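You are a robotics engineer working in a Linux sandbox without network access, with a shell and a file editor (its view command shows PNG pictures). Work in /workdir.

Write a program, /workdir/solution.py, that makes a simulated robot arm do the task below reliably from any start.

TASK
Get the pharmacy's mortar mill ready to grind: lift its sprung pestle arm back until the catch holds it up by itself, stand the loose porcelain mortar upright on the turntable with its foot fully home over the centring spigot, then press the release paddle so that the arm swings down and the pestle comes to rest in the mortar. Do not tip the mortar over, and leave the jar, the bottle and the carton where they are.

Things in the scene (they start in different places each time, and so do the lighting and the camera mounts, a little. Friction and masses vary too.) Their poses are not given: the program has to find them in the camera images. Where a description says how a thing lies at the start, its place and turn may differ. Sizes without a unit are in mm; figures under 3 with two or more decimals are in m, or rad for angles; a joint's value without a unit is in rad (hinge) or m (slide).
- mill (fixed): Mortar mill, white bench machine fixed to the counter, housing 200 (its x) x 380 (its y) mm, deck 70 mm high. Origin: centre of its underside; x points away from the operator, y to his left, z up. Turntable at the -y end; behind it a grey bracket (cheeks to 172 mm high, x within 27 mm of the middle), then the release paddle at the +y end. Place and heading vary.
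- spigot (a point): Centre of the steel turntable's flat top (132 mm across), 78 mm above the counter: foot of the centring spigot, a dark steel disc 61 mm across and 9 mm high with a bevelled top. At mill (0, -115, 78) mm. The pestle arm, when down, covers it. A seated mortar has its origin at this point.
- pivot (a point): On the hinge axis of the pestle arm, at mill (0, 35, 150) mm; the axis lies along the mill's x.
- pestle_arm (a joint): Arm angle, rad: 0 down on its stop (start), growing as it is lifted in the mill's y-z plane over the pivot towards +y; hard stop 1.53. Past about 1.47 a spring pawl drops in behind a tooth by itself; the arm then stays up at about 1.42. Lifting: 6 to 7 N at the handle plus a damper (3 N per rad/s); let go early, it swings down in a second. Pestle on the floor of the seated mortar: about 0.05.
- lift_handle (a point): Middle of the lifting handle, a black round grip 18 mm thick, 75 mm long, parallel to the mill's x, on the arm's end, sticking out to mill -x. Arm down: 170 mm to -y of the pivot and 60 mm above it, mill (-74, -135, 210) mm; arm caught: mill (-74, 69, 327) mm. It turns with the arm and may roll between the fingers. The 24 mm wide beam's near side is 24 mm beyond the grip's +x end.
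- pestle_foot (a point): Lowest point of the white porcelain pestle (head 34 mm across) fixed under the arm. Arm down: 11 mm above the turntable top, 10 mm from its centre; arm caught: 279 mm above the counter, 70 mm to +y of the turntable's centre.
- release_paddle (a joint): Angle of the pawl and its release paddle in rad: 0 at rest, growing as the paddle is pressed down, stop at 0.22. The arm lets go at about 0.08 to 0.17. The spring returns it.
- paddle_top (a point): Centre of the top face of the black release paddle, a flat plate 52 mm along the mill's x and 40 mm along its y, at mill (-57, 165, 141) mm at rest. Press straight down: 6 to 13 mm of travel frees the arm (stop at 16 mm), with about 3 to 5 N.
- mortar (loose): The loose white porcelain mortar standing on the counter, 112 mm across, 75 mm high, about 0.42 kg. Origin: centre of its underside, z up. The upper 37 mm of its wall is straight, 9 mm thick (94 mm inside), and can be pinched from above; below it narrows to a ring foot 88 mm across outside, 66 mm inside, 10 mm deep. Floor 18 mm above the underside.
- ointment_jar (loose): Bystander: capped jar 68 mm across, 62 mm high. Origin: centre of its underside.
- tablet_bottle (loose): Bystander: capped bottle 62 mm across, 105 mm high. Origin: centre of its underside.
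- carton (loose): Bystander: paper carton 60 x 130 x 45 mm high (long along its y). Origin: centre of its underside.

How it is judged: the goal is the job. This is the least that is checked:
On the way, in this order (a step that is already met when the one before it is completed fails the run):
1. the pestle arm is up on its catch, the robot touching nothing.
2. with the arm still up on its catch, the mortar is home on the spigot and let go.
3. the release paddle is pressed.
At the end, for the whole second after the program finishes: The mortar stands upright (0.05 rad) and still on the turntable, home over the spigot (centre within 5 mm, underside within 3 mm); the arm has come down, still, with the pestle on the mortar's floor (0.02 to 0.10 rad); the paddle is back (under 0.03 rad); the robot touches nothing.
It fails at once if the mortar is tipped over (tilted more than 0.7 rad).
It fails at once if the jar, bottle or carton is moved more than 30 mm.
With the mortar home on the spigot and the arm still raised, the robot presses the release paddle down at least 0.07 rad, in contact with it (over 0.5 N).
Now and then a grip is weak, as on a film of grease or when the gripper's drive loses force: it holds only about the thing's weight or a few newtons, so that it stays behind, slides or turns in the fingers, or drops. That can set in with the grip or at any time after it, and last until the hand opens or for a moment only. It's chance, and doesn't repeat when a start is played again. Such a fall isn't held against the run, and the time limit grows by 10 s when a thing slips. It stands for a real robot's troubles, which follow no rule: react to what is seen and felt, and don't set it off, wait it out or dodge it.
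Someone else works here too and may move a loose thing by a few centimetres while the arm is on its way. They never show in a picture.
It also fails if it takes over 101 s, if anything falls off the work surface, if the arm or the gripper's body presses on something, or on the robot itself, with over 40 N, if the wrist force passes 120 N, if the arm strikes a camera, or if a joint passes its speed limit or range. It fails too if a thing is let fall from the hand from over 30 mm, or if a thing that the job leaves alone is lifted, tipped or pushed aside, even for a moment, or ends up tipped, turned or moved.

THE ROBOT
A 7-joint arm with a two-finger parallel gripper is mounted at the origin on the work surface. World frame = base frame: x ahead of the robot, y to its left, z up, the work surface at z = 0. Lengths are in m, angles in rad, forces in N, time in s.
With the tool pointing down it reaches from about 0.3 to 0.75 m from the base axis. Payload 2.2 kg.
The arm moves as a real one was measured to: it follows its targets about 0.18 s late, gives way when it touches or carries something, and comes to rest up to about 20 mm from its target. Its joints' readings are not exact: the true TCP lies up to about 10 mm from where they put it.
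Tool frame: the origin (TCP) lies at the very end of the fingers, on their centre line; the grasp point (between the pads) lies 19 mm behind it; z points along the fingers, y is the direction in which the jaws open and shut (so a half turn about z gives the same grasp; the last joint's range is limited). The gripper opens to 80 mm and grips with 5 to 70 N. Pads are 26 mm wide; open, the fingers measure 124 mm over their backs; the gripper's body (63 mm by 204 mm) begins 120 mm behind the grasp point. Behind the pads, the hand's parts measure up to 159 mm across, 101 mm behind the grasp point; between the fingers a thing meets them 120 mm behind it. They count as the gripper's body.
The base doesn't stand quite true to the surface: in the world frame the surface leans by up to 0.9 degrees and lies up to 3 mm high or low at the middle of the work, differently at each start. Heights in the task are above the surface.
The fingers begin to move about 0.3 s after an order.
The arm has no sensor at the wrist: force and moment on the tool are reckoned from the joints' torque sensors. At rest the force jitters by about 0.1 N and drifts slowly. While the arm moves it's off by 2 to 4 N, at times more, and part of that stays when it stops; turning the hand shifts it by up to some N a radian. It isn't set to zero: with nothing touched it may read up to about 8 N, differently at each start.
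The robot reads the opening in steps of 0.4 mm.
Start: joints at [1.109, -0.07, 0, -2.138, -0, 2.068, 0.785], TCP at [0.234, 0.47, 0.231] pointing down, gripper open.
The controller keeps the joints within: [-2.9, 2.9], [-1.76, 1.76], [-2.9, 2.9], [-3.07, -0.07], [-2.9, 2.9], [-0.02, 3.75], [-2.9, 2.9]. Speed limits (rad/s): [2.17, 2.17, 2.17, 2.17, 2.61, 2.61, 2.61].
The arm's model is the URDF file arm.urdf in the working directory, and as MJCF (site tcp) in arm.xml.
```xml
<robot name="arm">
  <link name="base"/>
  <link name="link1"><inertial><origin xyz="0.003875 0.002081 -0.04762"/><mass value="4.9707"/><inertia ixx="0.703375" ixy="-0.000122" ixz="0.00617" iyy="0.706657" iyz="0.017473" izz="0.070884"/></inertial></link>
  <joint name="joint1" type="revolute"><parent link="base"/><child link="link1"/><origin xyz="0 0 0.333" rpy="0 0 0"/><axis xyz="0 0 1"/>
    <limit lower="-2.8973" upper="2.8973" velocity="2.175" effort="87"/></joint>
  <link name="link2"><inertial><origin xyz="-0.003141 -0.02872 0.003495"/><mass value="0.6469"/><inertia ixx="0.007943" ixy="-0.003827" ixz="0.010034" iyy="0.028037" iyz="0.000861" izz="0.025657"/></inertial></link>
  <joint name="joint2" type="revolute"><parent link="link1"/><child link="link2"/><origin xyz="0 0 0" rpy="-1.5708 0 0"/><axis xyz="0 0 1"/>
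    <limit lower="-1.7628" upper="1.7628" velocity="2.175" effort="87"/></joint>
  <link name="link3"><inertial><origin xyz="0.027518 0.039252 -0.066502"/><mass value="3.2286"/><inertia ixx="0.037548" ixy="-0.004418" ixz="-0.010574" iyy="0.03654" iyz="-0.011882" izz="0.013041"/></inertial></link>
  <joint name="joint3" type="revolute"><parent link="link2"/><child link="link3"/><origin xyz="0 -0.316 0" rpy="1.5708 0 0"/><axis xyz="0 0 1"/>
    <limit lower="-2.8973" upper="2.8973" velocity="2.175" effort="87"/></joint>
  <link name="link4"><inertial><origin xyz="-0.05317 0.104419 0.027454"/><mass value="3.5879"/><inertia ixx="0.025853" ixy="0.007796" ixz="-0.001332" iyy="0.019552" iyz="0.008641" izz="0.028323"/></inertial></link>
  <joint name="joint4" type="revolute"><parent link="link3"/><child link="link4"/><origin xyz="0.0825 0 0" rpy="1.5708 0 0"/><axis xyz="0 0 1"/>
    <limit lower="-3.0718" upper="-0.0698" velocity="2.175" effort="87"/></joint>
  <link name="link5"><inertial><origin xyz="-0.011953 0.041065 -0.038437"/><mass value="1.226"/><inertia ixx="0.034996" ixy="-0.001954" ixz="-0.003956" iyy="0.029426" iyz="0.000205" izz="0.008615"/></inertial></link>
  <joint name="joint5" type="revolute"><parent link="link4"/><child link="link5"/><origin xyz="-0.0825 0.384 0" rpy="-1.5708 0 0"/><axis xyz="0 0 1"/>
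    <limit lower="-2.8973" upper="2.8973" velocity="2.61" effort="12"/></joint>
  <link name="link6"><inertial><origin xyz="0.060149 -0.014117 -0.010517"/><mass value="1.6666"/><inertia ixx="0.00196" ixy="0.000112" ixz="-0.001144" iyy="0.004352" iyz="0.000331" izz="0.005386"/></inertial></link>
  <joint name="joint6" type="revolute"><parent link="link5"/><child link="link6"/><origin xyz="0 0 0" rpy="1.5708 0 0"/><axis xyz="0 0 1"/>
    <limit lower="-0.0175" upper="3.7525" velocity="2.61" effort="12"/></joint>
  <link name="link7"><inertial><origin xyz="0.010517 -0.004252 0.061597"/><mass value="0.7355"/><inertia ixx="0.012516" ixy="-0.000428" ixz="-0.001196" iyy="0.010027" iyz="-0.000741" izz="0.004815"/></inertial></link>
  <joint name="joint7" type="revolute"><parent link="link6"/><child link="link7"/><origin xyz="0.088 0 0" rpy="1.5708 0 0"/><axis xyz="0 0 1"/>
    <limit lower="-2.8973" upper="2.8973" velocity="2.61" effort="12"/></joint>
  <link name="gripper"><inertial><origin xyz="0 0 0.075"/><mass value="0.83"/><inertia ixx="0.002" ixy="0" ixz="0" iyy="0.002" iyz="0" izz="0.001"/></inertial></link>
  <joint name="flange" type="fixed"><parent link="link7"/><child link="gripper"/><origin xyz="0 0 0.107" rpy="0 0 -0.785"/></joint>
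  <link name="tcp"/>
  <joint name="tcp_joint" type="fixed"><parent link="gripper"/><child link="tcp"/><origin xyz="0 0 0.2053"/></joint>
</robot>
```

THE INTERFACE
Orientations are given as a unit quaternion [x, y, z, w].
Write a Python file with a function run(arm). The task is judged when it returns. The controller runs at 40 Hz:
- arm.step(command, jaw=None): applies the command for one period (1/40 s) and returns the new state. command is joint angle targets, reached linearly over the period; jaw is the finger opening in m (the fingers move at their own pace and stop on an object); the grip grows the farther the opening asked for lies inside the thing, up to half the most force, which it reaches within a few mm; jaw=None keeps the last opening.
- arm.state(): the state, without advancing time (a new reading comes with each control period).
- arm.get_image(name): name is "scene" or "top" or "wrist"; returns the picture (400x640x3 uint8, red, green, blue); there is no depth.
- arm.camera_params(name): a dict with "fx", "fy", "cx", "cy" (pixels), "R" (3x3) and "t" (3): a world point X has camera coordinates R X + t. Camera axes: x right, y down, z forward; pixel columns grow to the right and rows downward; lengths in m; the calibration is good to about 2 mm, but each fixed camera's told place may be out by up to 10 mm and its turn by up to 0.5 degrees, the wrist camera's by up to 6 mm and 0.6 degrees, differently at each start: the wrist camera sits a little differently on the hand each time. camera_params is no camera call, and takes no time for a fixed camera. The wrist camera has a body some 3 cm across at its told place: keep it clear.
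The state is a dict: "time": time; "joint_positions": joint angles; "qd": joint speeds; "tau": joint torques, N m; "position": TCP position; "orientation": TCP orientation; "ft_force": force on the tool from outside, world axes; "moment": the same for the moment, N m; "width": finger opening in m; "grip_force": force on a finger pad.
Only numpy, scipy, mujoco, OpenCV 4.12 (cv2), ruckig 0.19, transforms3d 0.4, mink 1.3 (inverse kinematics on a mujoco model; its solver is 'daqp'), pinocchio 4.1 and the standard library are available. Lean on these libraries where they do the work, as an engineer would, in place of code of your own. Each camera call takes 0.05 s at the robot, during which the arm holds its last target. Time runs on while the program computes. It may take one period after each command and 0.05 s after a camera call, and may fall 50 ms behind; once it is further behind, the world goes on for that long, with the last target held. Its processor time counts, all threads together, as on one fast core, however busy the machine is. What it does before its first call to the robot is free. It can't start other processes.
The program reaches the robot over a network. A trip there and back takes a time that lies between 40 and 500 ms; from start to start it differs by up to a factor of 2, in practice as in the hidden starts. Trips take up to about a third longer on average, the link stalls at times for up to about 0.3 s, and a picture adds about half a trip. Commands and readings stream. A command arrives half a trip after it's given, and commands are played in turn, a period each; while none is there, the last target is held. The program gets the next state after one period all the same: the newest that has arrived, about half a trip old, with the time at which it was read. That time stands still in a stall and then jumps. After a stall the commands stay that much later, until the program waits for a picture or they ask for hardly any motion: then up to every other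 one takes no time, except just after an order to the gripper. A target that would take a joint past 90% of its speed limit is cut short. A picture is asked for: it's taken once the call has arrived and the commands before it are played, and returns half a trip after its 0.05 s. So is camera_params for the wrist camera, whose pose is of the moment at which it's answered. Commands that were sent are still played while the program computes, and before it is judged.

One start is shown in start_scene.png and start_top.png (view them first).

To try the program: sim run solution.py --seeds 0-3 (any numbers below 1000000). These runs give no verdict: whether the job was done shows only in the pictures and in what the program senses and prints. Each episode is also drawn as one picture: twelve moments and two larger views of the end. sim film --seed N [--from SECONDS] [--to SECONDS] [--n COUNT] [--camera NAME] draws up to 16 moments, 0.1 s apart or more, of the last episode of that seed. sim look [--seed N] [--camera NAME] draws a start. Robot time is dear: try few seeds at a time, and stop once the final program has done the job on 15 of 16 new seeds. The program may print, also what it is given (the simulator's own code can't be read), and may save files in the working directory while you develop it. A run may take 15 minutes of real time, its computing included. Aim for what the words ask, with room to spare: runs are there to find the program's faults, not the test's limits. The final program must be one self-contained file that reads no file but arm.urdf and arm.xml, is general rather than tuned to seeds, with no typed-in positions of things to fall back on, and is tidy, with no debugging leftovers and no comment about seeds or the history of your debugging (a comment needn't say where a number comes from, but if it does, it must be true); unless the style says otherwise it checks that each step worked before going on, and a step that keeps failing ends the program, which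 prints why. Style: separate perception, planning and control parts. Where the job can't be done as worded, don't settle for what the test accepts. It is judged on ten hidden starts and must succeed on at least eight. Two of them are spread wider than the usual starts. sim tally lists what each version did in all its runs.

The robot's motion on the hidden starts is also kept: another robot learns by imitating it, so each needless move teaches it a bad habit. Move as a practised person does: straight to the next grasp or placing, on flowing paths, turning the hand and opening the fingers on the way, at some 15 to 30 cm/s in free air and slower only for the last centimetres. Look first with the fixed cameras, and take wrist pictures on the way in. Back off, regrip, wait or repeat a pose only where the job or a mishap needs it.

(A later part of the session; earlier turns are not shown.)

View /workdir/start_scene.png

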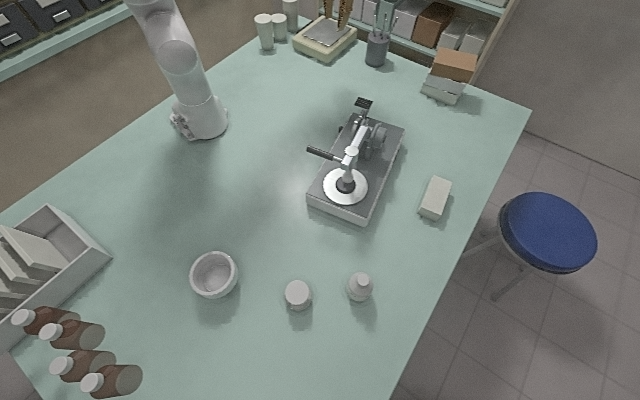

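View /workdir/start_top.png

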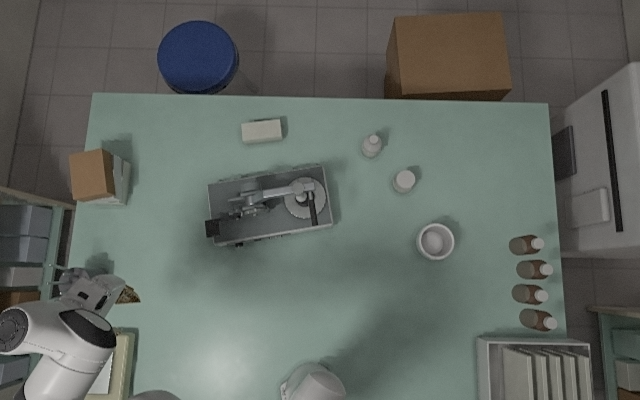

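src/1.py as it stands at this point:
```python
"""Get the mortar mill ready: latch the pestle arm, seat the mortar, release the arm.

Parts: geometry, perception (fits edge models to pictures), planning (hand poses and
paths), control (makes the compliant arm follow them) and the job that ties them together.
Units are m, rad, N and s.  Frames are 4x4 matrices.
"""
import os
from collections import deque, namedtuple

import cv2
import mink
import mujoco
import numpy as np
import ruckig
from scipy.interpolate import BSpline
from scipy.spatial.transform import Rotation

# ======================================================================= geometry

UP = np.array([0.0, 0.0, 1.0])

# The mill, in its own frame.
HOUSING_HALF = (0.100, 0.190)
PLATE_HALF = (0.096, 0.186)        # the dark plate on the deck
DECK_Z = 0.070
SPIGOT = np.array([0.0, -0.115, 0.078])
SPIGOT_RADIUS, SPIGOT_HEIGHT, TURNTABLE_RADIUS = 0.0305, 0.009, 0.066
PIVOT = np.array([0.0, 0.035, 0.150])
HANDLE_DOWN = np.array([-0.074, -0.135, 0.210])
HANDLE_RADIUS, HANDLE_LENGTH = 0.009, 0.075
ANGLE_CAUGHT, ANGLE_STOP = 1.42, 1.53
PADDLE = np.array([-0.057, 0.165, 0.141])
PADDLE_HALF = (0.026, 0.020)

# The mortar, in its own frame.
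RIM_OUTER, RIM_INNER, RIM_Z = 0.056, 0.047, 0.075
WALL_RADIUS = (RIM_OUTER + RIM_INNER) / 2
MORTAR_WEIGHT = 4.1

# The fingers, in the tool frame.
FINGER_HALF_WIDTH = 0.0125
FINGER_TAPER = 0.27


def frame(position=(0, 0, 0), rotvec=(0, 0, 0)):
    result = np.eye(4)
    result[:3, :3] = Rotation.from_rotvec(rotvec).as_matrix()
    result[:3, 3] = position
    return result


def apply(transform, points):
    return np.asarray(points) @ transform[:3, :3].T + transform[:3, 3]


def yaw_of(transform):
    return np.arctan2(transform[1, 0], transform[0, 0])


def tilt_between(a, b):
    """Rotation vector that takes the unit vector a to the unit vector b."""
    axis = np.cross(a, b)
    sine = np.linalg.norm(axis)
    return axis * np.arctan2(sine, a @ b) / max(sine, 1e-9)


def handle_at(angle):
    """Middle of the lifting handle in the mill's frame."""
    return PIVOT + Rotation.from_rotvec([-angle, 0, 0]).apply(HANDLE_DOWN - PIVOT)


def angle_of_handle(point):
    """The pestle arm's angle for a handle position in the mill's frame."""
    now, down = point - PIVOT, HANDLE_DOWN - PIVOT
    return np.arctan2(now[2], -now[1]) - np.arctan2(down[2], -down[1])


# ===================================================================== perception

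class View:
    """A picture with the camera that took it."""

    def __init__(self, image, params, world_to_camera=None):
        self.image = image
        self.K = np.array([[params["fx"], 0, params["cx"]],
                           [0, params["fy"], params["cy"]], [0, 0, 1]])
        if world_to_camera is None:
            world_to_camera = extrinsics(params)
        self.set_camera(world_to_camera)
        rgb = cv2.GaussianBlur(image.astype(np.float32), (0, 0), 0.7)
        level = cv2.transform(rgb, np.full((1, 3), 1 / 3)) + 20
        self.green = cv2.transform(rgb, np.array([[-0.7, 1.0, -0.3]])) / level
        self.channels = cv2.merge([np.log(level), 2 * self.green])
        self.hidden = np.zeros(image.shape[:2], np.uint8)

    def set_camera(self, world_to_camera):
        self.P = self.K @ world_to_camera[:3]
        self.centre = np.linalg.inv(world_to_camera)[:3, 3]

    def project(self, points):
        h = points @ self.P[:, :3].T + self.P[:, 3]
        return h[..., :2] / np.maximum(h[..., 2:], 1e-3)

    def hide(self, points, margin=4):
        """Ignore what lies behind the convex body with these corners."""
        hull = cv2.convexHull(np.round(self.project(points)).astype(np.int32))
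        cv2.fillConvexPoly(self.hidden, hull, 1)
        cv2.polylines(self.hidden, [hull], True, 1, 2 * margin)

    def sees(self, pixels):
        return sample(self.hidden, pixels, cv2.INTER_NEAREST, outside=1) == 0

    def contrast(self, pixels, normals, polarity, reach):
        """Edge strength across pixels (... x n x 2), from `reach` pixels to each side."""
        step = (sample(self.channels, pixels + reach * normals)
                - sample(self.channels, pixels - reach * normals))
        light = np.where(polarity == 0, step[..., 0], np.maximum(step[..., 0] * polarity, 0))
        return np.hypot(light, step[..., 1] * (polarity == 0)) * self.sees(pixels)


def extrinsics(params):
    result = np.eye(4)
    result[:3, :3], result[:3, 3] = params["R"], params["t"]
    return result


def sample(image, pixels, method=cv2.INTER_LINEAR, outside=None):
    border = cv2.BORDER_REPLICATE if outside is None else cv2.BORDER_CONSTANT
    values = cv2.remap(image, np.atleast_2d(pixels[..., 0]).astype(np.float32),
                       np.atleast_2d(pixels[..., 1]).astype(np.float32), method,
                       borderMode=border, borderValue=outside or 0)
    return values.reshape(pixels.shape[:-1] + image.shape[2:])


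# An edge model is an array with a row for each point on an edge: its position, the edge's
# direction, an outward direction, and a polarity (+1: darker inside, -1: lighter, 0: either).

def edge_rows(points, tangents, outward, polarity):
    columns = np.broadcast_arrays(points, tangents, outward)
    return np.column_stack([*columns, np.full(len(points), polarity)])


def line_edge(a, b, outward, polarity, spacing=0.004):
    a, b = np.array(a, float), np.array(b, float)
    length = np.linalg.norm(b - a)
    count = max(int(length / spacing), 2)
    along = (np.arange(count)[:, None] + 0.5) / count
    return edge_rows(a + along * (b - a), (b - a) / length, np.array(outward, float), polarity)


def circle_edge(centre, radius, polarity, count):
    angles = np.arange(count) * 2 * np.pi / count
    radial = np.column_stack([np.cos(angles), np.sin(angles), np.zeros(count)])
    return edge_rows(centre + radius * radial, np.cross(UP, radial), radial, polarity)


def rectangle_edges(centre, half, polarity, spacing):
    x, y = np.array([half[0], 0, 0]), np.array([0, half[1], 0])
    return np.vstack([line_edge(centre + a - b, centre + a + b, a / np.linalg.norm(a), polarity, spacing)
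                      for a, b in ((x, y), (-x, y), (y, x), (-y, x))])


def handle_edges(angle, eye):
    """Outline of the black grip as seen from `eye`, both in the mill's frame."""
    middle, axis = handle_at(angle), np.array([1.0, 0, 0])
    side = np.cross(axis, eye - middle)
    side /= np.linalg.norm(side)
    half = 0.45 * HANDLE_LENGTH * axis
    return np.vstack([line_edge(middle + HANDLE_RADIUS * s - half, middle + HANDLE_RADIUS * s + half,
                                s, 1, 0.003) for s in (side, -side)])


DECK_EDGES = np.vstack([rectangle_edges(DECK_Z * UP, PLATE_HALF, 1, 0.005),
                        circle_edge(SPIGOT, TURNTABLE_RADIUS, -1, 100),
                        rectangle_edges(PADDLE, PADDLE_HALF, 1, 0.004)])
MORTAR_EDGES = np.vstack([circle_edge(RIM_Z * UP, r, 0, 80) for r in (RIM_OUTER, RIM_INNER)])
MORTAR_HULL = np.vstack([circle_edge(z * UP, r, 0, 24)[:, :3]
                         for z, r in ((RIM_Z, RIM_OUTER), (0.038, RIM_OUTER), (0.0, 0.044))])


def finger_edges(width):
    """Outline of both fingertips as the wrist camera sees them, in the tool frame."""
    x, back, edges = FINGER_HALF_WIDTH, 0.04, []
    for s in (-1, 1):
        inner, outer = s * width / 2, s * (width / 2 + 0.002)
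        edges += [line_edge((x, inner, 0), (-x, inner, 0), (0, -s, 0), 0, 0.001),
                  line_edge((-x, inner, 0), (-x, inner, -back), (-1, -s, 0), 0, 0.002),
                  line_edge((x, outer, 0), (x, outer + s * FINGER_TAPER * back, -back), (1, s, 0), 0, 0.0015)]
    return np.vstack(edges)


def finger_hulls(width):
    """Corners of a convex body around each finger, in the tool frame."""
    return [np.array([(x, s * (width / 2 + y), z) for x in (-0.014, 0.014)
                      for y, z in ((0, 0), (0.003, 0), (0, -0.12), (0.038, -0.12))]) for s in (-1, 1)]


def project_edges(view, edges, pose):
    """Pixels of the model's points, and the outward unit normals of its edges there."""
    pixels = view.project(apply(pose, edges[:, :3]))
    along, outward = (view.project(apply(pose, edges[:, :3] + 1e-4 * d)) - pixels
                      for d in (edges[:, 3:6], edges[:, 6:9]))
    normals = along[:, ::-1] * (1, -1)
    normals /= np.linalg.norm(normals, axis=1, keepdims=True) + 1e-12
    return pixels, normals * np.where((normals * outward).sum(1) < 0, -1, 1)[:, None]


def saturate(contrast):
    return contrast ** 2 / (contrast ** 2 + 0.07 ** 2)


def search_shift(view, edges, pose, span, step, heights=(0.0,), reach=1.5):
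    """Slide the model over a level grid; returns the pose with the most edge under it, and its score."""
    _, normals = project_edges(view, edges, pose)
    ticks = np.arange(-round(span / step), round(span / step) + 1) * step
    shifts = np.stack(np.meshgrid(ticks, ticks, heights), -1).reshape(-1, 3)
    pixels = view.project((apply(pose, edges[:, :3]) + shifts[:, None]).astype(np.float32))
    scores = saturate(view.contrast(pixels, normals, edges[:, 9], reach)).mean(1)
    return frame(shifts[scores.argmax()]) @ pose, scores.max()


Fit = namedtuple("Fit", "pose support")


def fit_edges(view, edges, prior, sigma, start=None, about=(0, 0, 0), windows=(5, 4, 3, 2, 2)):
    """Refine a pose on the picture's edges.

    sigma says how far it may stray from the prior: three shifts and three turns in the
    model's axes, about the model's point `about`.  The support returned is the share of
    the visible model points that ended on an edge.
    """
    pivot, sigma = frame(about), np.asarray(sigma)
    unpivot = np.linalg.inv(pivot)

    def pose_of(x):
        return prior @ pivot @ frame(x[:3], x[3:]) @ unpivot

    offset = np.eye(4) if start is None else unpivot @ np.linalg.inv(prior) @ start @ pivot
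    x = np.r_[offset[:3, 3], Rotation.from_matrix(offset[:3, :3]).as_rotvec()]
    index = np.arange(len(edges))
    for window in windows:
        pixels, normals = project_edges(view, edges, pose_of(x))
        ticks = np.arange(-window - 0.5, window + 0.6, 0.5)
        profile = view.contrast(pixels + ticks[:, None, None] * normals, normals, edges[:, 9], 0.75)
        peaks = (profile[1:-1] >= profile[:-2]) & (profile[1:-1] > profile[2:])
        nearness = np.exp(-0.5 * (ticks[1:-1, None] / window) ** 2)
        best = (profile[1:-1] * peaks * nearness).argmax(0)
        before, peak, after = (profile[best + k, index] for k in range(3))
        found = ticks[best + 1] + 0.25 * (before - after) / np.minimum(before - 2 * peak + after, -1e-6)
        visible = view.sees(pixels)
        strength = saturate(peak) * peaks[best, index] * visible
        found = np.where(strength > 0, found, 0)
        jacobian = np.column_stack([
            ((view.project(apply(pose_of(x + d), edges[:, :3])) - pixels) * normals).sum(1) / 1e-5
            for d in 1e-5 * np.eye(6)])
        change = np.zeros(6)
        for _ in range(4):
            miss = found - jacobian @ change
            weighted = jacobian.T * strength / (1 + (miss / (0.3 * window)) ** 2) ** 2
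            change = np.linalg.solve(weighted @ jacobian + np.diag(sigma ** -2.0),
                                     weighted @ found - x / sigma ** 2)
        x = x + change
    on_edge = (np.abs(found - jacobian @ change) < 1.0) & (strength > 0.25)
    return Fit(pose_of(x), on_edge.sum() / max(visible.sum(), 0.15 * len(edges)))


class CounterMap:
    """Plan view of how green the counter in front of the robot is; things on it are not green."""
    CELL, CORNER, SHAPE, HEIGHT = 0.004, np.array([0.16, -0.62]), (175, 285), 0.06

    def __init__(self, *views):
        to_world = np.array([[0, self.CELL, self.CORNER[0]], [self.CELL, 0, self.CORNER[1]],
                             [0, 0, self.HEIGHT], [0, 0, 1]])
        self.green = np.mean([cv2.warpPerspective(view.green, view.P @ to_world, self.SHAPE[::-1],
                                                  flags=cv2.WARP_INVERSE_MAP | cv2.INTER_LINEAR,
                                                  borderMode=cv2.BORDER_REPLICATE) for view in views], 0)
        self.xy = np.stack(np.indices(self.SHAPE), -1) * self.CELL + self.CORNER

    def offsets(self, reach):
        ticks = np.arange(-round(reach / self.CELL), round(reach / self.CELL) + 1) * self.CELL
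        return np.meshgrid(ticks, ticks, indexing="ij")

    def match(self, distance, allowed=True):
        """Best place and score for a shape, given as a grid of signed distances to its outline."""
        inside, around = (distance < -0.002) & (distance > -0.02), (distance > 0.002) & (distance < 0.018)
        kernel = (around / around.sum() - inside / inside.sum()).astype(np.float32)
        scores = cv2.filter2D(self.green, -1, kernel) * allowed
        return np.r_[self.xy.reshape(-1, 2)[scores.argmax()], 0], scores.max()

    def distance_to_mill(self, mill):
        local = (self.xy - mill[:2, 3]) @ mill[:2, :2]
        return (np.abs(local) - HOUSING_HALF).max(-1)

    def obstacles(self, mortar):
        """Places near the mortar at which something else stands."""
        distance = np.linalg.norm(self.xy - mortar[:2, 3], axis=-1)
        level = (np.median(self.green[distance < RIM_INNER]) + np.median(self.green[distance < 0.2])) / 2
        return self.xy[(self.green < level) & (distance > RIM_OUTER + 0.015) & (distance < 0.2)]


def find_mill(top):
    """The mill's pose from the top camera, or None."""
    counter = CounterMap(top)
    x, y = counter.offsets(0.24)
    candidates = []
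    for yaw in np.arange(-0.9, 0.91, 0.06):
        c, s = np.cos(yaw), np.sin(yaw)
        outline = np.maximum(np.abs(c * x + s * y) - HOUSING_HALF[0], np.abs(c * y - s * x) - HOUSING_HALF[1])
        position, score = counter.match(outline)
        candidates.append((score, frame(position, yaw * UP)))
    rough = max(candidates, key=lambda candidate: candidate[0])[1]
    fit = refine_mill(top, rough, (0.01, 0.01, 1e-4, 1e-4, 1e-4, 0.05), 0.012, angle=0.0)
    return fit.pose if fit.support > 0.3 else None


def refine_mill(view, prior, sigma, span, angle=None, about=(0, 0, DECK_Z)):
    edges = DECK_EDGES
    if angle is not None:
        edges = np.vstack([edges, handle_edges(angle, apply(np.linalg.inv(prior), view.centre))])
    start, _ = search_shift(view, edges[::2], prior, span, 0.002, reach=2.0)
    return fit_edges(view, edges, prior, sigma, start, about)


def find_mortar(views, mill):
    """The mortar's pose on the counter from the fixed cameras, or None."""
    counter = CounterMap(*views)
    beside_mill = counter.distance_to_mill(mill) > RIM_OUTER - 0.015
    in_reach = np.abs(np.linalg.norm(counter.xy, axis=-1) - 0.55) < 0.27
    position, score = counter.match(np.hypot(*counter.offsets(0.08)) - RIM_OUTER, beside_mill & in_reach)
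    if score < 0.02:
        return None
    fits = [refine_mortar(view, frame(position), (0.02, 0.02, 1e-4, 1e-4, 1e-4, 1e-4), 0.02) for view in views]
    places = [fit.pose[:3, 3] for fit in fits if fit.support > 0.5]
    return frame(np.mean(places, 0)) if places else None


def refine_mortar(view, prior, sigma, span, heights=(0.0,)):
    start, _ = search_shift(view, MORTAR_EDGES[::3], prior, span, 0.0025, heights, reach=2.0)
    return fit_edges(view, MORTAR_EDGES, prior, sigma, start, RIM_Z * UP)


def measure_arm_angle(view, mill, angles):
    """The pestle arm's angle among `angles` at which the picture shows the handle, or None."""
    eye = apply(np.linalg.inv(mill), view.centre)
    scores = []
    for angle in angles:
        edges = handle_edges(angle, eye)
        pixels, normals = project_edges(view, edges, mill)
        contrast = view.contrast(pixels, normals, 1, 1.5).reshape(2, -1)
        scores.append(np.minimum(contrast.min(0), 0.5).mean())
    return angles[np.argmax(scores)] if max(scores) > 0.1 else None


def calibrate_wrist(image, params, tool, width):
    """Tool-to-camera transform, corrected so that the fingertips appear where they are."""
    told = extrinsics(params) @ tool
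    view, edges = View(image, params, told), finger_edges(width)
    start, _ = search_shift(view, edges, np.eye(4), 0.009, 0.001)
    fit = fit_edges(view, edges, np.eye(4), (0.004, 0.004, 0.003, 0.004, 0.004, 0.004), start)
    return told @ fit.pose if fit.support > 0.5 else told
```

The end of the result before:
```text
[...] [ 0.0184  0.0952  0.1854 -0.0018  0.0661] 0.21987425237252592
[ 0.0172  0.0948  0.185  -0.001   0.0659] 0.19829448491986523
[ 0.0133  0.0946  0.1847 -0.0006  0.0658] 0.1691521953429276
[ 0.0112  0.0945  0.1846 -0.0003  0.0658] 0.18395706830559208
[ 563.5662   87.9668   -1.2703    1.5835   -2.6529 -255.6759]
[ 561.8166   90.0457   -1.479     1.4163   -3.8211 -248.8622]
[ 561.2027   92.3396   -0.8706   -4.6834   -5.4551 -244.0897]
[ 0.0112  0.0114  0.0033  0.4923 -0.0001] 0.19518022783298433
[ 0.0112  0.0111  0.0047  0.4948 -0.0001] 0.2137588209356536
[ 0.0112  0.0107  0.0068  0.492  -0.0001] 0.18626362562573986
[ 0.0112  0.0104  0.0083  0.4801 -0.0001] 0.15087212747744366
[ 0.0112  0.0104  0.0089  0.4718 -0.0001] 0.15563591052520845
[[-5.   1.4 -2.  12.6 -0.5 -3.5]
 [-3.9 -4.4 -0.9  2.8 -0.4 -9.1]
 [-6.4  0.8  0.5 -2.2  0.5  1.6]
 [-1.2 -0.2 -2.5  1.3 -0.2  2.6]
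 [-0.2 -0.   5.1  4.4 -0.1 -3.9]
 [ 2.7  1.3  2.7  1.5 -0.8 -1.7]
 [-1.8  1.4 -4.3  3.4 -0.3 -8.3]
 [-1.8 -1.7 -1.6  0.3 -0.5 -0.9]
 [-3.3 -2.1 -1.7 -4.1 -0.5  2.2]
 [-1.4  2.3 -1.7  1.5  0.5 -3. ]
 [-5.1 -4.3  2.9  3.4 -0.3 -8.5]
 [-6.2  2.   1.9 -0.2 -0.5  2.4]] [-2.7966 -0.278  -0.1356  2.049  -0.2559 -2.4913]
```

```bash
cd /workdir; cat >> cal.py <<'E'
    cv2.imwrite('m.png',np.vstack([draw(v,[(fm(g,v,p),p)],4)[850:1250,700:2000] for (v,_),p in list(zip(items,ps))[:3]]))
E
python cal.py >/dev/null
```

View /workdir/m.png

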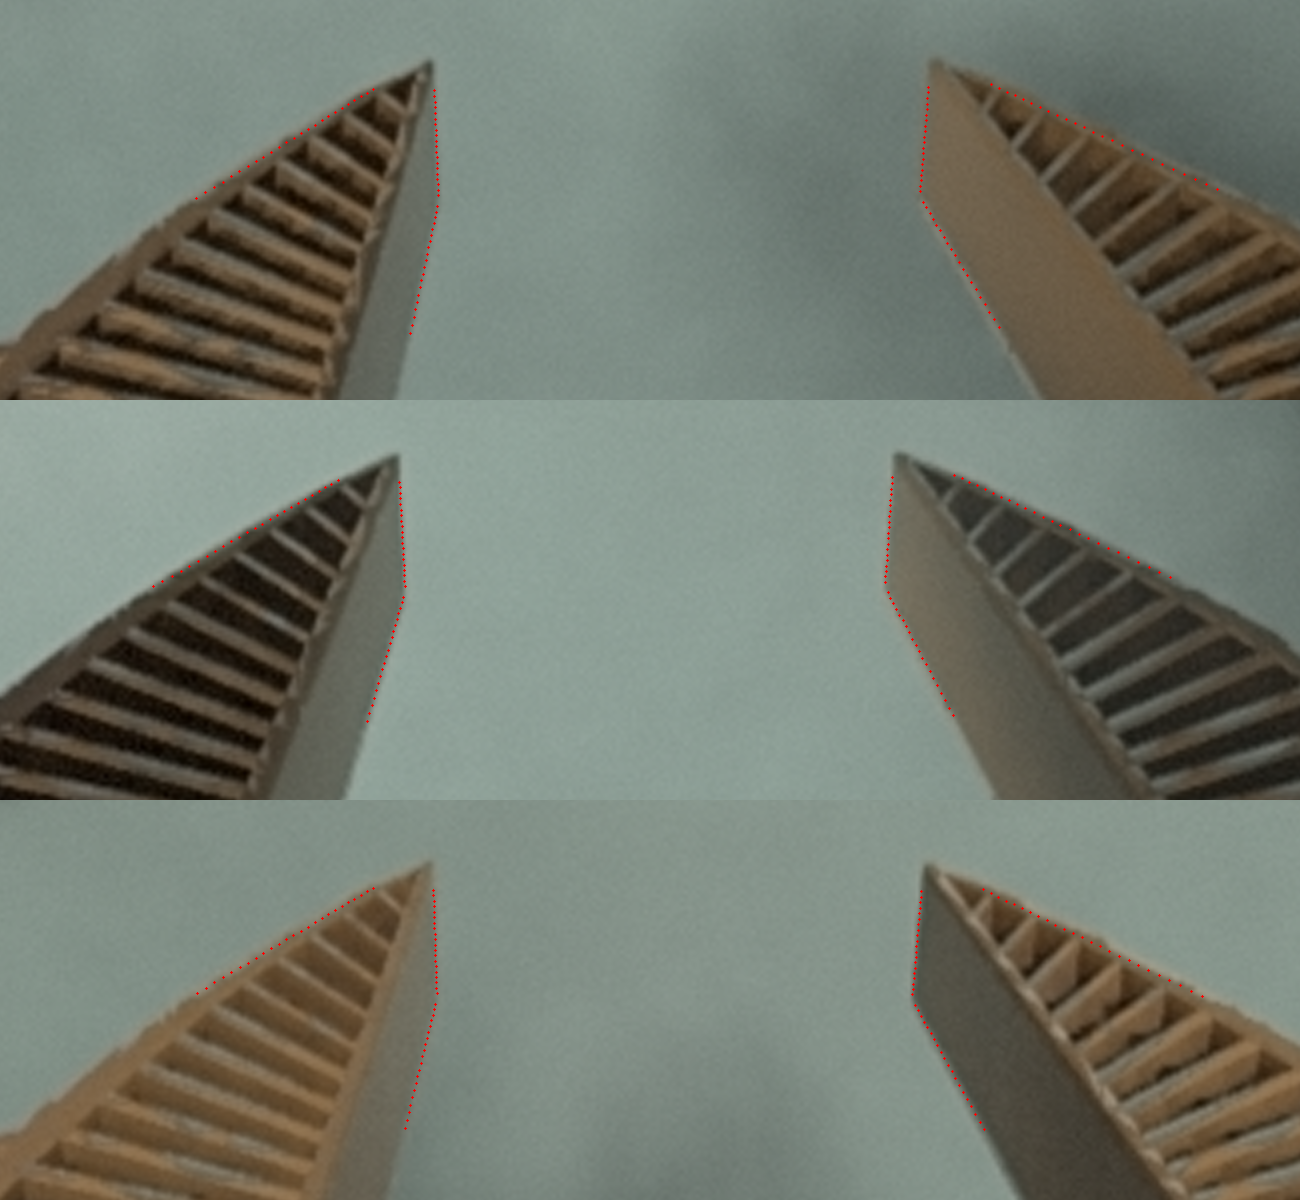

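```bash
cd /workdir; sed -i 's/^FINGER_TAPER = .*/FINGER_TAPER = 0.5/; s/^PLATE_HALF = (0.096, 0.186)/PLATE_HALF = (0.095, 0.185)/; s/((0, 0), (0.003, 0), (0, -0.12), (0.038, -0.12))/((0, 0), (0.003, 0), (0.026, -0.045), (0.045, -0.12), (0, -0.12))/' src/1.py
cat > src/2.py <<'E'

# ======================================================================= planning
# A hand pose is six numbers: the TCP, the heading of the tool's x axis (the camera's side)
# and the lean away from straight down, as a level rotation vector.

PERIOD = 1 / 40
CRUISE, APPROACH, TURN_RATE = 0.30, 0.10, 1.3

HANDLE_OPENING, HANDLE_DEPTH = 0.055, 0.024
WALL_OPENING, WALL_DEPTH = 0.034, 0.031
PLACING_HEADING = -1.35       # in the mill's frame: body and camera stay clear of the raised pestle
CARRY_HEIGHT = 0.125          # of the mortar's underside: above everything loose on the counter


def hand_pose(position, heading, lean=(0, 0, 0)):
    return np.r_[position, heading, lean[:2]]


def tool_frame(pose):
    down = frame(rotvec=pose[3] * UP) @ np.diag([1.0, -1, -1, 1])
    return frame(pose[:3], (pose[4], pose[5], 0)) @ down


def pose_of_tool(tool, near_heading):
    lean = tilt_between(UP, -tool[:3, 2])
    heading = yaw_of(frame(rotvec=-lean) @ tool)
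    return hand_pose(tool[:3, 3], near_heading + (heading - near_heading + np.pi) % (2 * np.pi) - np.pi, lean)


def raised(pose, height):
    return pose + np.r_[height * UP, 0, 0, 0]


def backed_off(pose, distance):
    return pose - np.r_[distance * tool_frame(pose)[:3, 2], 0, 0, 0]


def mill_pose(mill, point, heading, lean=0.0):
    """Hand pose given in the mill's frame; a positive lean tips the hand towards the mill's +y."""
    return hand_pose(apply(mill, point), yaw_of(mill) + heading, -lean * mill[:3, 0])


def handle_grip(mill, angle):
    """The hand leans with the pestle arm, so that the handle hardly rolls in the fingers."""
    return backed_off(mill_pose(mill, handle_at(angle), 0.0, 0.55 * angle - 0.5), -HANDLE_DEPTH)


def lifting_force(mill, angle, speed):
    tangent = np.cross([-1, 0, 0], handle_at(angle) - PIVOT)
    return (6.5 + 3.0 * speed) * mill[:3, :3] @ tangent / np.linalg.norm(tangent)


def least_heading(position):
    """The furthest clockwise heading that leaves the last joint some range."""
    return np.arctan2(position[1], position[0]) - 1.85


def placing_heading(mill):
    return max(yaw_of(mill) + PLACING_HEADING, least_heading(apply(mill, SPIGOT)))


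def wall_grip(mortar, heading):
    """Pinch the mortar's wall from above, with the mortar on the tool's -y side."""
    lean = tilt_between(UP, mortar[:3, 2])
    axes = tool_frame(hand_pose(np.zeros(3), heading, lean))
    return hand_pose(apply(mortar, (RIM_Z - WALL_DEPTH) * UP) + WALL_RADIUS * axes[:3, 1], heading, lean)


def choose_wall_heading(mortar, obstacles, preferred):
    """The heading nearest to the preferred one at which the outer finger has room."""
    def cost(heading):
        finger = apply(tool_frame(wall_grip(mortar, heading)), (0, WALL_OPENING / 2 + 0.01, 0))
        room = np.linalg.norm(obstacles - finger[:2], axis=1).min(initial=1.0)
        return abs(heading - preferred) + 100 * max(0.045 - room, 0)
    return min(np.arange(least_heading(mortar[:3, 3]), 0.8, 0.05), key=cost)


def seating_pose(mill, mortar_in_hand, heading):
    """Hand pose that stands the held mortar square on the turntable."""
    tool = tool_frame(hand_pose(np.zeros(3), heading))
    tool = frame(rotvec=tilt_between((tool @ mortar_in_hand)[:3, 2], mill[:3, 2])) @ tool
    tool[:3, 3] = apply(mill, SPIGOT) - (tool @ mortar_in_hand)[:3, 3]
    return pose_of_tool(tool, heading)


def paddle_press(mill, depth):
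    """The hand leans away from the raised arm, which keeps the camera clear of the handle."""
    return mill_pose(mill, PADDLE - depth * UP, placing_heading(mill) - yaw_of(mill), 0.3)


def curve(*poses):
    """A smooth path from the first pose to the last, rounding the ones between."""
    degree = min(3, len(poses) - 1)
    knots = np.r_[np.zeros(degree), np.linspace(0, 1, len(poses) - degree + 1), np.ones(degree)]
    return BSpline(knots, np.array(poses), degree)(np.linspace(0, 1, 200))


def timed(path, speed, end_speed=None):
    """One pose per period along a path, from rest to rest; `end_speed` holds for its last 2 cm."""
    steps = np.diff(path, axis=0)
    lengths = np.linalg.norm(steps[:, :3], axis=1)
    speeds = np.interp(np.cumsum(lengths[::-1])[::-1], (0.02, 0.08), (end_speed or speed, speed))
    clock = np.r_[0, np.cumsum(np.maximum(lengths / speeds, np.linalg.norm(steps[:, 3:], axis=1) / TURN_RATE) + 1e-9)]
    limits = ruckig.InputParameter(1)
    limits.current_position, limits.target_position = [0.0], [clock[-1]]
    ramp = np.clip(speed / 0.8, 0.15, 0.4)
    limits.max_velocity, limits.max_acceleration, limits.max_jerk = [1.0], [1 / ramp], [6 / ramp]
    profile = ruckig.Trajectory(1)
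    ruckig.Ruckig(1).calculate(limits, profile)
    progress = [profile.at_time(min(t, profile.duration))[0][0]
                for t in np.arange(PERIOD, profile.duration + PERIOD, PERIOD)]
    return np.column_stack([np.interp(progress, clock, column) for column in path.T])


# ======================================================================== control

class Robot:
    """Follows hand poses with the soft, sticky arm.

    The arm acts as a spring and damper towards its joint targets, with dry friction in the
    joints (the figures are fitted to logged motion).  Each target is offset by the stretch
    that damping, inertia, friction and the known load call for; a slow trim removes the rest.
    """
    JOINT_STIFFNESS = np.array([83.6, 41.3, 95.3, 34.4, 39.6, 39.1, 11.1])
    TOOL_STIFFNESS = np.repeat([342.0, 18.6], 3)
    JOINT_DAMPING = np.array([8.7, 8.7, 9.7, 4.7, 3.1, 3.4, 0.64])
    TOOL_DAMPING = np.repeat([21.0, 2.3], 3)
    FRICTION = np.array([0.97, 1.04, 0.67, 1.22, 1.35, 0.98, 0.59])
    BIAS = np.array([-0.45, -1.32, -0.23, 1.33, 0.17, 0.0, 0.02])
    FRICTION_SHARE, REVERSAL, TRIM_RATE, TRIM_LIMIT = 0.85, 0.001, 1.6, 0.03

    def __init__(self, arm):
        self.arm = arm
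        self.model = mujoco.MjModel.from_xml_path(os.path.join(os.path.dirname(os.path.abspath(__file__)), "arm.xml"))
        self.config = mink.Configuration(self.model)
        self.reach = mink.FrameTask("tcp", "site", position_cost=1.0, orientation_cost=0.3)
        self.posture = mink.PostureTask(self.model, cost=[0, 0, 0.01, 0, 0, 0, 0])
        self.posture.set_target(np.zeros(7))
        self.limits = [mink.ConfigurationLimit(self.model, min_distance_from_limits=0.1)]

        self.state = arm.state()
        self.pose = pose_of_tool(self.tool, 0.0)
        self.joints = self.state["joint_positions"].copy()
        self.recent = deque([self.joints], maxlen=16)
        self.velocity, self.trim, self.direction, self.support = np.zeros((4, 7))
        self.jaw = 0.08
        self.load = np.zeros(6)      # force and moment at the TCP that the hand has to supply
        self.trimming = True         # off in contact, where the trim would wind up

    @property
    def tool(self):
        return frame(self.state["position"], Rotation.from_quat(self.state["orientation"]).as_rotvec())

    @property
    def width(self):
        return self.state["width"]

    @property
    def force(self):
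        return np.array(self.state["ft_force"])

    @property
    def still(self):
        return np.abs(self.state["qd"]).max() < 0.02

    def _solve(self, pose):
        self.config.update(self.joints)
        self.reach.set_target(mink.SE3.from_matrix(tool_frame(pose)))
        for _ in range(2):
            step = mink.solve_ik(self.config, [self.reach, self.posture], 1.0, "daqp", 1e-5, limits=self.limits)
            self.config.integrate_inplace(step, 1.0)
        return self.config.q.copy()

    def _trim_step(self):
        """The readings come late, so they are compared with the nearest of the recent goals."""
        errors = np.array(self.recent) - self.state["joint_positions"]
        error = errors[np.linalg.norm(errors, axis=1).argmin()]
        rate = self.TRIM_RATE * self.trimming / (1 + (np.linalg.norm(self.velocity) / 0.25) ** 2)
        return np.clip(self.trim + rate * PERIOD * error, -self.TRIM_LIMIT, self.TRIM_LIMIT) - self.trim

    def step(self, pose):
        joints = self._solve(pose)
        velocity = (joints - self.joints) / PERIOD
        trim_step = self._trim_step()
        self.trim += trim_step
        turn = np.clip((joints - self.joints + trim_step) / self.REVERSAL, -0.4, 0.4)
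        self.direction = np.clip(self.direction + turn, -1, 1)

        data, jacobian, inertial = self.config.data, np.zeros((6, 7)), np.zeros(7)
        mujoco.mj_forward(self.model, data)
        mujoco.mj_jacSite(self.model, data, jacobian[:3], jacobian[3:], self.model.site("tcp").id)
        mujoco.mj_mulM(self.model, data, inertial, np.clip((velocity - self.velocity) / PERIOD, -3, 3))
        stiffness = np.diag(self.JOINT_STIFFNESS) + jacobian.T * self.TOOL_STIFFNESS @ jacobian
        damping = np.diag(self.JOINT_DAMPING) + jacobian.T * self.TOOL_DAMPING @ jacobian
        self.support += 0.25 * (self.BIAS + jacobian.T @ self.load + inertial - self.support)
        torque = self.support + damping @ velocity + self.FRICTION_SHARE * self.FRICTION * self.direction
        target = np.clip(joints + self.trim + np.linalg.solve(stiffness, torque), *(self.model.jnt_range + (0.02, -0.02)).T)

        self.pose, self.joints, self.velocity = np.array(pose), joints, velocity
        self.recent.append(joints)
        self.state = self.arm.step(target, self.jaw)

    def follow(self, poses, stop=None):
        """Run through timed poses; False if `stop` ended the move early."""
        previous = self.pose
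        for pose in poses:
            if stop is not None and stop():
                self._brake(self.pose - previous)
                return False
            previous = self.pose
            self.step(pose)
        return True

    def _brake(self, stride):
        for share in (0.8, 0.6, 0.4, 0.2, 0.0):
            self.step(self.pose + share * stride)

    def move(self, *poses, speed=CRUISE, end_speed=None, stop=None):
        return self.follow(timed(curve(self.pose, *poses), speed, end_speed), stop)

    def wait(self, done, timeout):
        for _ in range(round(timeout / PERIOD)):
            if done():
                return True
            self.step(self.pose)
        return done()

    def dwell(self, duration):
        self.wait(lambda: False, duration)

    def miss(self, point=(0, 0, 0)):
        """How far a point of the tool frame is from where it was sent."""
        return apply(self.tool, point) - apply(tool_frame(self.pose), point)

    def bumped(self, limit):
        """A test for a force that differs from the present one by more than `limit`."""
        before = self.force
        return lambda: np.linalg.norm(self.force - before) > limit

    def close(self):
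        """Close the fingers; returns the width at which they stopped."""
        self.jaw = 0.0
        widths = deque(maxlen=3)

        def gripping():
            widths.append(self.width)
            return self.width < 0.002 or (self.state["grip_force"] > 15 and len(widths) == 3 and np.ptp(widths) < 0.001)
        self.wait(gripping, 1.6)
        return self.width

    def open(self, width):
        self.jaw = width
        self.wait(lambda: self.width > width - 0.012, 1.5)

    def picture(self, name):
        self.step(self.pose)
        image = self.arm.get_image(name)
        self.state = self.arm.state()
        self.recent.extend([self.joints] * 8)
        return image


# ============================================================================ job

class Mishap(Exception):
    """A step did not work; it may be tried again."""


class Failure(Exception):
    """The job cannot go on."""


class Job:
    TRIES = 4

    def __init__(self, arm):
        self.arm, self.robot = arm, Robot(arm)
        self.mill = self.mortar = self.counter = self.obstacles = None
        self.wrist_params = self.tool_to_camera = None

    def run(self):
        self.attempt("find the mill and the mortar", self.survey)
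        self.attempt("latch the pestle arm", self.latch_arm, self.return_to_handle)
        self.leave_handle()
        self.attempt("seat the mortar", self.seat_mortar, self.return_to_mortar)
        self.go_to_paddle()
        self.attempt("release the pestle arm", self.release_arm)

    def attempt(self, name, step, recover=None):
        for tries_left in reversed(range(self.TRIES)):
            try:
                return step()
            except Mishap as mishap:
                print(f"{self.robot.state['time']:.1f} s, {name}: {mishap}")
                if not tries_left:
                    raise Failure(f"could not {name}: {mishap}") from mishap
                if recover is not None:
                    recover()

    # ---- looking

    def fixed_view(self, name):
        return View(self.arm.get_image(name), self.arm.camera_params(name))

    def wrist_view(self):
        image = self.robot.picture("wrist")
        tool = self.robot.tool
        view = View(image, self.wrist_params, self.tool_to_camera @ np.linalg.inv(tool))
        for hull in finger_hulls(self.robot.width):
            view.hide(apply(tool, hull))
        return view

    def survey(self):
        top, scene = self.fixed_view("top"), self.fixed_view("scene")
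        self.mill = find_mill(top)
        if self.mill is None:
            raise Mishap("the mill is not to be seen")
        self.mortar = find_mortar([top, scene], self.mill)
        if self.mortar is None:
            raise Mishap("the mortar is not to be seen")
        self.obstacles = CounterMap(top).obstacles(self.mortar)
        self.wrist_params = self.arm.camera_params("wrist")
        self.tool_to_camera = calibrate_wrist(self.arm.get_image("wrist"), self.wrist_params,
                                              self.robot.tool, self.robot.width)

    # ---- the pestle arm

    def latch_arm(self):
        robot = self.robot
        robot.jaw = HANDLE_OPENING
        hover = backed_off(handle_grip(self.mill, 0.0), 0.065)
        robot.move(raised(backed_off(hover, 0.02), 0.03), hover)
        fit = refine_mill(self.wrist_view(), self.mill, (0.01, 0.01, 0.006, 0.012, 0.012, 0.02), 0.03, angle=0.0)
        if fit.support < 0.4:
            raise Mishap("the wrist camera does not find the mill")
        mill = self.mill = fit.pose

        grip = handle_grip(mill, 0.0)
        if not robot.move(backed_off(grip, 0.035), grip, speed=APPROACH, stop=robot.bumped(15)):
            raise Mishap("the fingers struck something")
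        robot.trimming = False
        if abs(robot.close() - 2 * HANDLE_RADIUS) > 0.006:
            raise Mishap("the handle is not between the fingers")

        def lost():
            return robot.width < HANDLE_RADIUS

        def angle(tool):
            return angle_of_handle(apply(np.linalg.inv(mill) @ tool, -HANDLE_DEPTH * UP))

        def slipped():
            robot.load[:3] = lifting_force(mill, angle(tool_frame(robot.pose)), np.linalg.norm(robot.velocity) > 0.3)
            return lost()

        arc = np.array([handle_grip(mill, a) for a in np.linspace(0, ANGLE_STOP + 0.01, 60)])
        if not robot.follow(timed(arc, 0.2, APPROACH), slipped):
            raise Mishap("the handle slipped out of the fingers")
        robot.wait(lambda: angle(robot.tool) > ANGLE_STOP - 0.04, 0.5)
        robot.load[:3] = 0
        robot.move(handle_grip(mill, ANGLE_CAUGHT), speed=APPROACH)
        robot.open(HANDLE_OPENING)
        robot.trimming = True
        seen = measure_arm_angle(self.wrist_view(), mill, np.arange(1.1, 1.6, 0.005))
        if seen is None or abs(seen - ANGLE_CAUGHT) > 0.06:
            raise Mishap("the catch does not hold the arm")

    def return_to_handle(self):
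        robot = self.robot
        robot.load[:], robot.jaw, robot.trimming = 0, HANDLE_OPENING, True
        robot.move(backed_off(robot.pose, 0.06))

    def leave_handle(self):
        robot = self.robot
        robot.jaw = HANDLE_OPENING
        hover = self.mortar_hover()
        clear = backed_off(robot.pose, 0.06)
        past = np.r_[apply(self.mill, (-0.085, -0.12, 0.37)), (clear[3:] + hover[3:]) / 2]
        poses = timed(curve(robot.pose, clear, past, raised(hover, 0.10), hover), CRUISE)
        robot.follow(poses[:len(poses) // 2])
        robot.jaw = WALL_OPENING
        robot.follow(poses[len(poses) // 2:])

    # ---- the mortar

    def mortar_hover(self):
        heading = choose_wall_heading(self.mortar, self.obstacles, placing_heading(self.mill))
        return raised(wall_grip(self.mortar, heading), WALL_DEPTH + 0.05)

    def seat_mortar(self):
        in_hand = self.pick_mortar()
        self.carry_mortar(in_hand)
        self.lower_mortar(in_hand)

    def pick_mortar(self):
        robot = self.robot
        fit = refine_mortar(self.wrist_view(), self.mortar, (0.04, 0.04, 0.005, 0.015, 0.015, 1e-4), 0.07)
        if fit.support < 0.45:
            raise Mishap("the wrist camera does not find the mortar")
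        self.mortar = fit.pose
        grip = wall_grip(self.mortar, choose_wall_heading(self.mortar, self.obstacles, robot.pose[3]))
        if not robot.move(raised(grip, WALL_DEPTH + 0.035), raised(grip, WALL_DEPTH + 0.02), grip,
                          speed=0.15, end_speed=APPROACH, stop=robot.bumped(12)):
            raise Mishap("the fingers struck something")
        robot.trimming = False
        if not 0.005 < robot.close() < 0.018:
            raise Mishap("the mortar's wall is not between the fingers")
        return np.linalg.inv(tool_frame(grip)) @ self.mortar

    def dropped(self):
        return self.robot.width < 0.004

    def carry_mortar(self, in_hand):
        robot = self.robot
        hover = raised(seating_pose(self.mill, in_hand, placing_heading(self.mill)), 0.028)
        lift = CARRY_HEIGHT - self.mortar[2, 3]

        def slipped():
            lever = tool_frame(robot.pose)[:3, :3] @ apply(in_hand, 0.035 * UP)
            robot.load[:] = np.r_[MORTAR_WEIGHT * UP, np.cross(lever, MORTAR_WEIGHT * UP)]
            return self.dropped()

        robot.trimming = True
        if not robot.move(raised(robot.pose, 0.7 * lift), raised(robot.pose, lift + 0.015), raised(hover, 0.035), hover,
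                          speed=0.25, end_speed=APPROACH, stop=slipped):
            raise Mishap("the mortar slipped out of the fingers")

    def locate_over_turntable(self, in_hand):
        """The mortar's and the mill's poses from one wrist picture."""
        view = self.wrist_view()
        mortar = refine_mortar(view, self.robot.tool @ in_hand, (0.01, 0.01, 0.01, 0.05, 0.05, 1e-4), 0.015,
                               heights=np.arange(-0.016, 0.009, 0.004))
        if mortar.support < 0.4:
            raise Mishap("the mortar is not where the hand should hold it")
        view.hide(apply(mortar.pose, MORTAR_HULL), margin=3)
        mill = refine_mill(view, self.mill, (0.008, 0.008, 0.005, 0.008, 0.008, 0.015), 0.016, about=SPIGOT)
        if mill.support < 0.35:
            raise Mishap("the wrist camera does not find the turntable")
        self.mortar, self.mill = mortar.pose, mill.pose
        return apply(np.linalg.inv(self.mill), self.mortar[:3, 3]) - SPIGOT

    def lower_mortar(self, in_hand):
        robot = self.robot
        for _ in range(self.TRIES):
            robot.dwell(0.1)
            self.locate_over_turntable(in_hand)
            in_hand = np.linalg.inv(robot.tool) @ self.mortar
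            foot = in_hand[:3, 3]
            seat = seating_pose(self.mill, in_hand, robot.pose[3])
            robot.trimming = True
            robot.move(raised(seat, SPIGOT_HEIGHT + 0.005), speed=APPROACH)
            robot.wait(lambda: np.linalg.norm(robot.miss(foot)[:2]) < 0.0012, 1.0)
            robot.trimming = False
            robot.move(raised(seat, -0.003), speed=0.05)
            robot.load[:] = 0
            robot.dwell(0.2)
            if robot.wait(lambda: robot.miss(foot)[2] < 0.006, 0.4):
                break
        robot.open(WALL_OPENING)
        robot.trimming = True
        offset = self.locate_over_turntable(in_hand)
        if np.linalg.norm(offset[:2]) > 0.0045 or offset[2] > 0.003:
            raise Mishap("the mortar is not home on the spigot")

    def return_to_mortar(self):
        raise Failure("todo")

    # ---- the paddle

    def go_to_paddle(self):
        robot, mill = self.robot, self.mill
        hover = paddle_press(mill, -0.02)
        heading = hover[3] - yaw_of(mill)
        poses = timed(curve(robot.pose, raised(robot.pose, 0.11), mill_pose(mill, (-0.19, -0.04, 0.28), heading, 0.1),
                            mill_pose(mill, (-0.18, 0.15, 0.27), heading, 0.3), raised(hover, 0.06), hover), CRUISE, APPROACH)
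        robot.follow(poses[:len(poses) // 3])
        robot.jaw = 0.0
        robot.follow(poses[len(poses) // 3:])

    def release_arm(self):
        robot = self.robot
        robot.trimming = False
        robot.load[:3] = -4.0 * UP
        robot.move(paddle_press(self.mill, 0.018), speed=0.07, stop=robot.bumped(18))
        robot.dwell(0.3)
        robot.load[:3] = 0
        robot.move(paddle_press(self.mill, -0.04), speed=0.15)
        robot.trimming = True
        robot.dwell(0.5)
        view = self.fixed_view("scene")
        fit = refine_mill(view, self.mill, (0.015, 0.015, 0.005, 0.005, 0.005, 0.02), 0.03)
        seen = measure_arm_angle(view, fit.pose, np.arange(-0.1, 1.55, 0.01))
        print("seen", seen)
        if seen is None or seen > 0.2:
            raise Mishap("the arm has not come down")


def run(arm):
    try:
        Job(arm).run()
        print("The mill is ready to grind.")
    except Failure as failure:
        print(f"Stopped: {failure}")
E
cat > dbg_tail.py <<'E'

# ---------- development recorder
import pickle, time, sys, traceback
_run=run
def run(arm):
    LOG={'steps':[],'pics':[],'calls':[]}
    f=lambda T:np.round(np.r_[T[:3,3],Rotation.from_matrix(T[:3,:3]).as_rotvec()]*1e3,1).tolist()
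    st=Robot.step
    def step(self,pose):
        st(self,pose)
        fr=sys._getframe(1)
        while fr and type(fr.f_locals.get('self')).__name__!='Job': fr=fr.f_back
        LOG['steps'].append(dict(pose=self.pose.copy(),ref=self.joints,cmd=A.cmd,s=self.state,trim=self.trim.copy(),jaw=self.jaw,load=self.load.copy(),where='%s:%d'%(fr.f_code.co_name,fr.f_lineno) if fr else ''))
    Robot.step=step
    class W:
        def state(s): return arm.state()
        def camera_params(s,n): return arm.camera_params(n)
        def get_image(s,n):
            im=arm.get_image(n);LOG['pics'].append((n,im,arm.state(),len(LOG['steps'])));return im
        def step(s,c,j=None): s.cmd=c; return arm.step(c,j)
    A=W();G=globals()
    def wrap(n):
        o=G[n]
        def w(*a,**k):
            r=o(*a,**k);v=a[0]
            LOG['calls'].append((n,len(LOG['pics'])-1,(v.K,v.P,v.centre,np.packbits(v.hidden)),a[1:],k,tuple(r) if isinstance(r,tuple) else r))
            if len(LOG['steps']): print('  %.1f'%arm.state()['time'],n,(f(r.pose),round(r.support,2)) if isinstance(r,tuple) else r)
            return r
        G[n]=w
    for n in('refine_mill','refine_mortar','measure_arm_angle'): wrap(n)
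    lo=Job.locate_over_turntable
    def l2(self,*a,**k):
        r=lo(self,*a,**k);print('     offset',np.round(r*1e3,1),'tilt',np.round(1e3*tilt_between(self.mill[:3,2],self.mortar[:3,2])[:2]),'qd %.3f'%abs(self.robot.state['qd']).max());return r
    Job.locate_over_turntable=l2
    try: _run(A)
    except Exception: print(traceback.format_exc())
    pickle.dump(LOG,open('/workdir/data/last_%d.pkl'%os.getpid(),'wb'))
E
cat > go.sh <<'E'
cd /workdir; cat src/1.py src/2.py > solution.py; cat solution.py dbg_tail.py > dbg.py
for s in "$@"; do sim run dbg.py --seeds $s | grep -v '^1 run'; mv data/last_*.pkl data/r$s.pkl; done
E
cat > lg.py <<'E'
import sys
exec(open('solution.py').read())
import pickle
np.set_printoptions(precision=1,suppress=True,linewidth=220,floatmode='fixed')
L=pickle.load(open(f'data/r{sys.argv[1]}.pkl','rb'))['steps'];a,b,n=float(sys.argv[2]),float(sys.argv[3]),int(sys.argv[4])
for i in range(0,len(L),n):
    l=L[i];s=l['s']
    if a<=s['time']<=b: print('%5.2f %-24s'%(s['time'],l['where']),l['pose'][:3]*1e3,'e',(s['position']-L[max(i-7,0)]['pose'][:3])*1e3,'eq',((s['joint_positions']-L[max(i-7,0)]['ref'])*1e3).round().astype(int),'F',s['ft_force'],'w %.1f g %.0f'%(s['width']*1e3,s['grip_force']))
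E
cat > clr.py <<'E'
exec(open('src/1.py').read()+open('src/2.py').read())
def seg(a,b,r): return [np.r_[p,r] for p in np.linspace(a,b,15)]
def obst():
    R=lambda p:PIVOT+Rotation.from_rotvec([-1.42,0,0]).apply(np.array(p)-PIVOT)
    return np.array(seg(R([-.112,-.135,.21]),R([0,-.135,.21]),.009)+seg(R([0,-.135,.21]),R([0,0,.21]),.025)+seg(R([0,-.11,.105]),R([0,-.11,.225]),.02)+seg(PIVOT-[.04,0,0],PIVOT+[.06,0,0],.04))
def clear(pose,w):
    O=obst();p=apply(np.linalg.inv(tool_frame(pose)),O[:,:3])
    box=lambda c,h:(np.linalg.norm(np.maximum(abs(p-c)-h,0),axis=1)-O[:,3]).min()
    return np.array([box([0,0,-.06],[.013,w/2+.022,.06]),box([0,0,-.13],[.032,.08,.015]),box([0,0,-.18],[.032,.102,.041]),box([.08,-.015,-.185],[.02,.02,.02])])
if __name__=='__main__':
  m=np.eye(4);m[0,3]=0
  for h in(-1.35,-1.1,-.9):
    st=wall_grip(frame(SPIGOT),h);hover=mill_pose(m,PADDLE+.02*UP,h,.3)
    P=curve(st,raised(st,.11),mill_pose(m,(-.19,-.04,.28),h,.1),mill_pose(m,(-.18,.15,.27),h,.3),raised(hover,.06),hover)
    print(h,'seat',clear(st,.034).round(3),'path',np.min([clear(p,.02) for p in P],0).round(3),'press',clear(raised(hover,-.04),0).round(3),np.linalg.norm(np.diff(P[:,:3],axis=0),axis=1).sum())
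  for xy in((.1,-.27),(0,-.26),(-.2,-.5),(.2,-.4)):
    g=handle_grip(m,1.42);c=backed_off(g,.06);hover=raised(wall_grip(frame((*xy,0)),-1.35),.08)
    P=curve(g,c,np.r_[-.085,-.12,.37,(c[3:]+hover[3:])/2],raised(hover,.1),hover)
    O=obst();tips=np.array([[apply(tool_frame(p),[0,s*y,0]) for s in(-1,1) for y in(.0275,.05)] for p in P]).reshape(-1,3)
    print(xy,np.min([clear(p,.055) for p in P[40:]],0).round(3),(np.linalg.norm(tips[:,None]-O[:,:3],axis=2)-O[:,3]).min())
E
python clr.py
```

```text
-1.35 seat [0.068 0.033 0.03  0.126] path [0.021 0.023 0.028 0.036] press [0.067 0.069 0.08  0.02 ] 0.5450682484381123
-1.1 seat [0.071 0.028 0.023 0.125] path [0.021 0.017 0.02  0.038] press [0.072 0.073 0.072 0.022] 0.5549763256773221
-0.9 seat [0.074 0.025 0.014 0.123] path [0.022 0.015 0.011 0.042] press [0.071 0.071 0.056 0.029] 0.5633562994631347
(0.1, -0.27) [0.003 0.1   0.115 0.153] 0.0011197535859641151
(0, -0.26) [0.003 0.101 0.118 0.153] 0.0011817140335769923
(-0.2, -0.5) [0.002 0.103 0.121 0.152] 0.0005138140766050067
(0.2, -0.4) [0.003 0.099 0.116 0.152] 0.0006719636071642714
```

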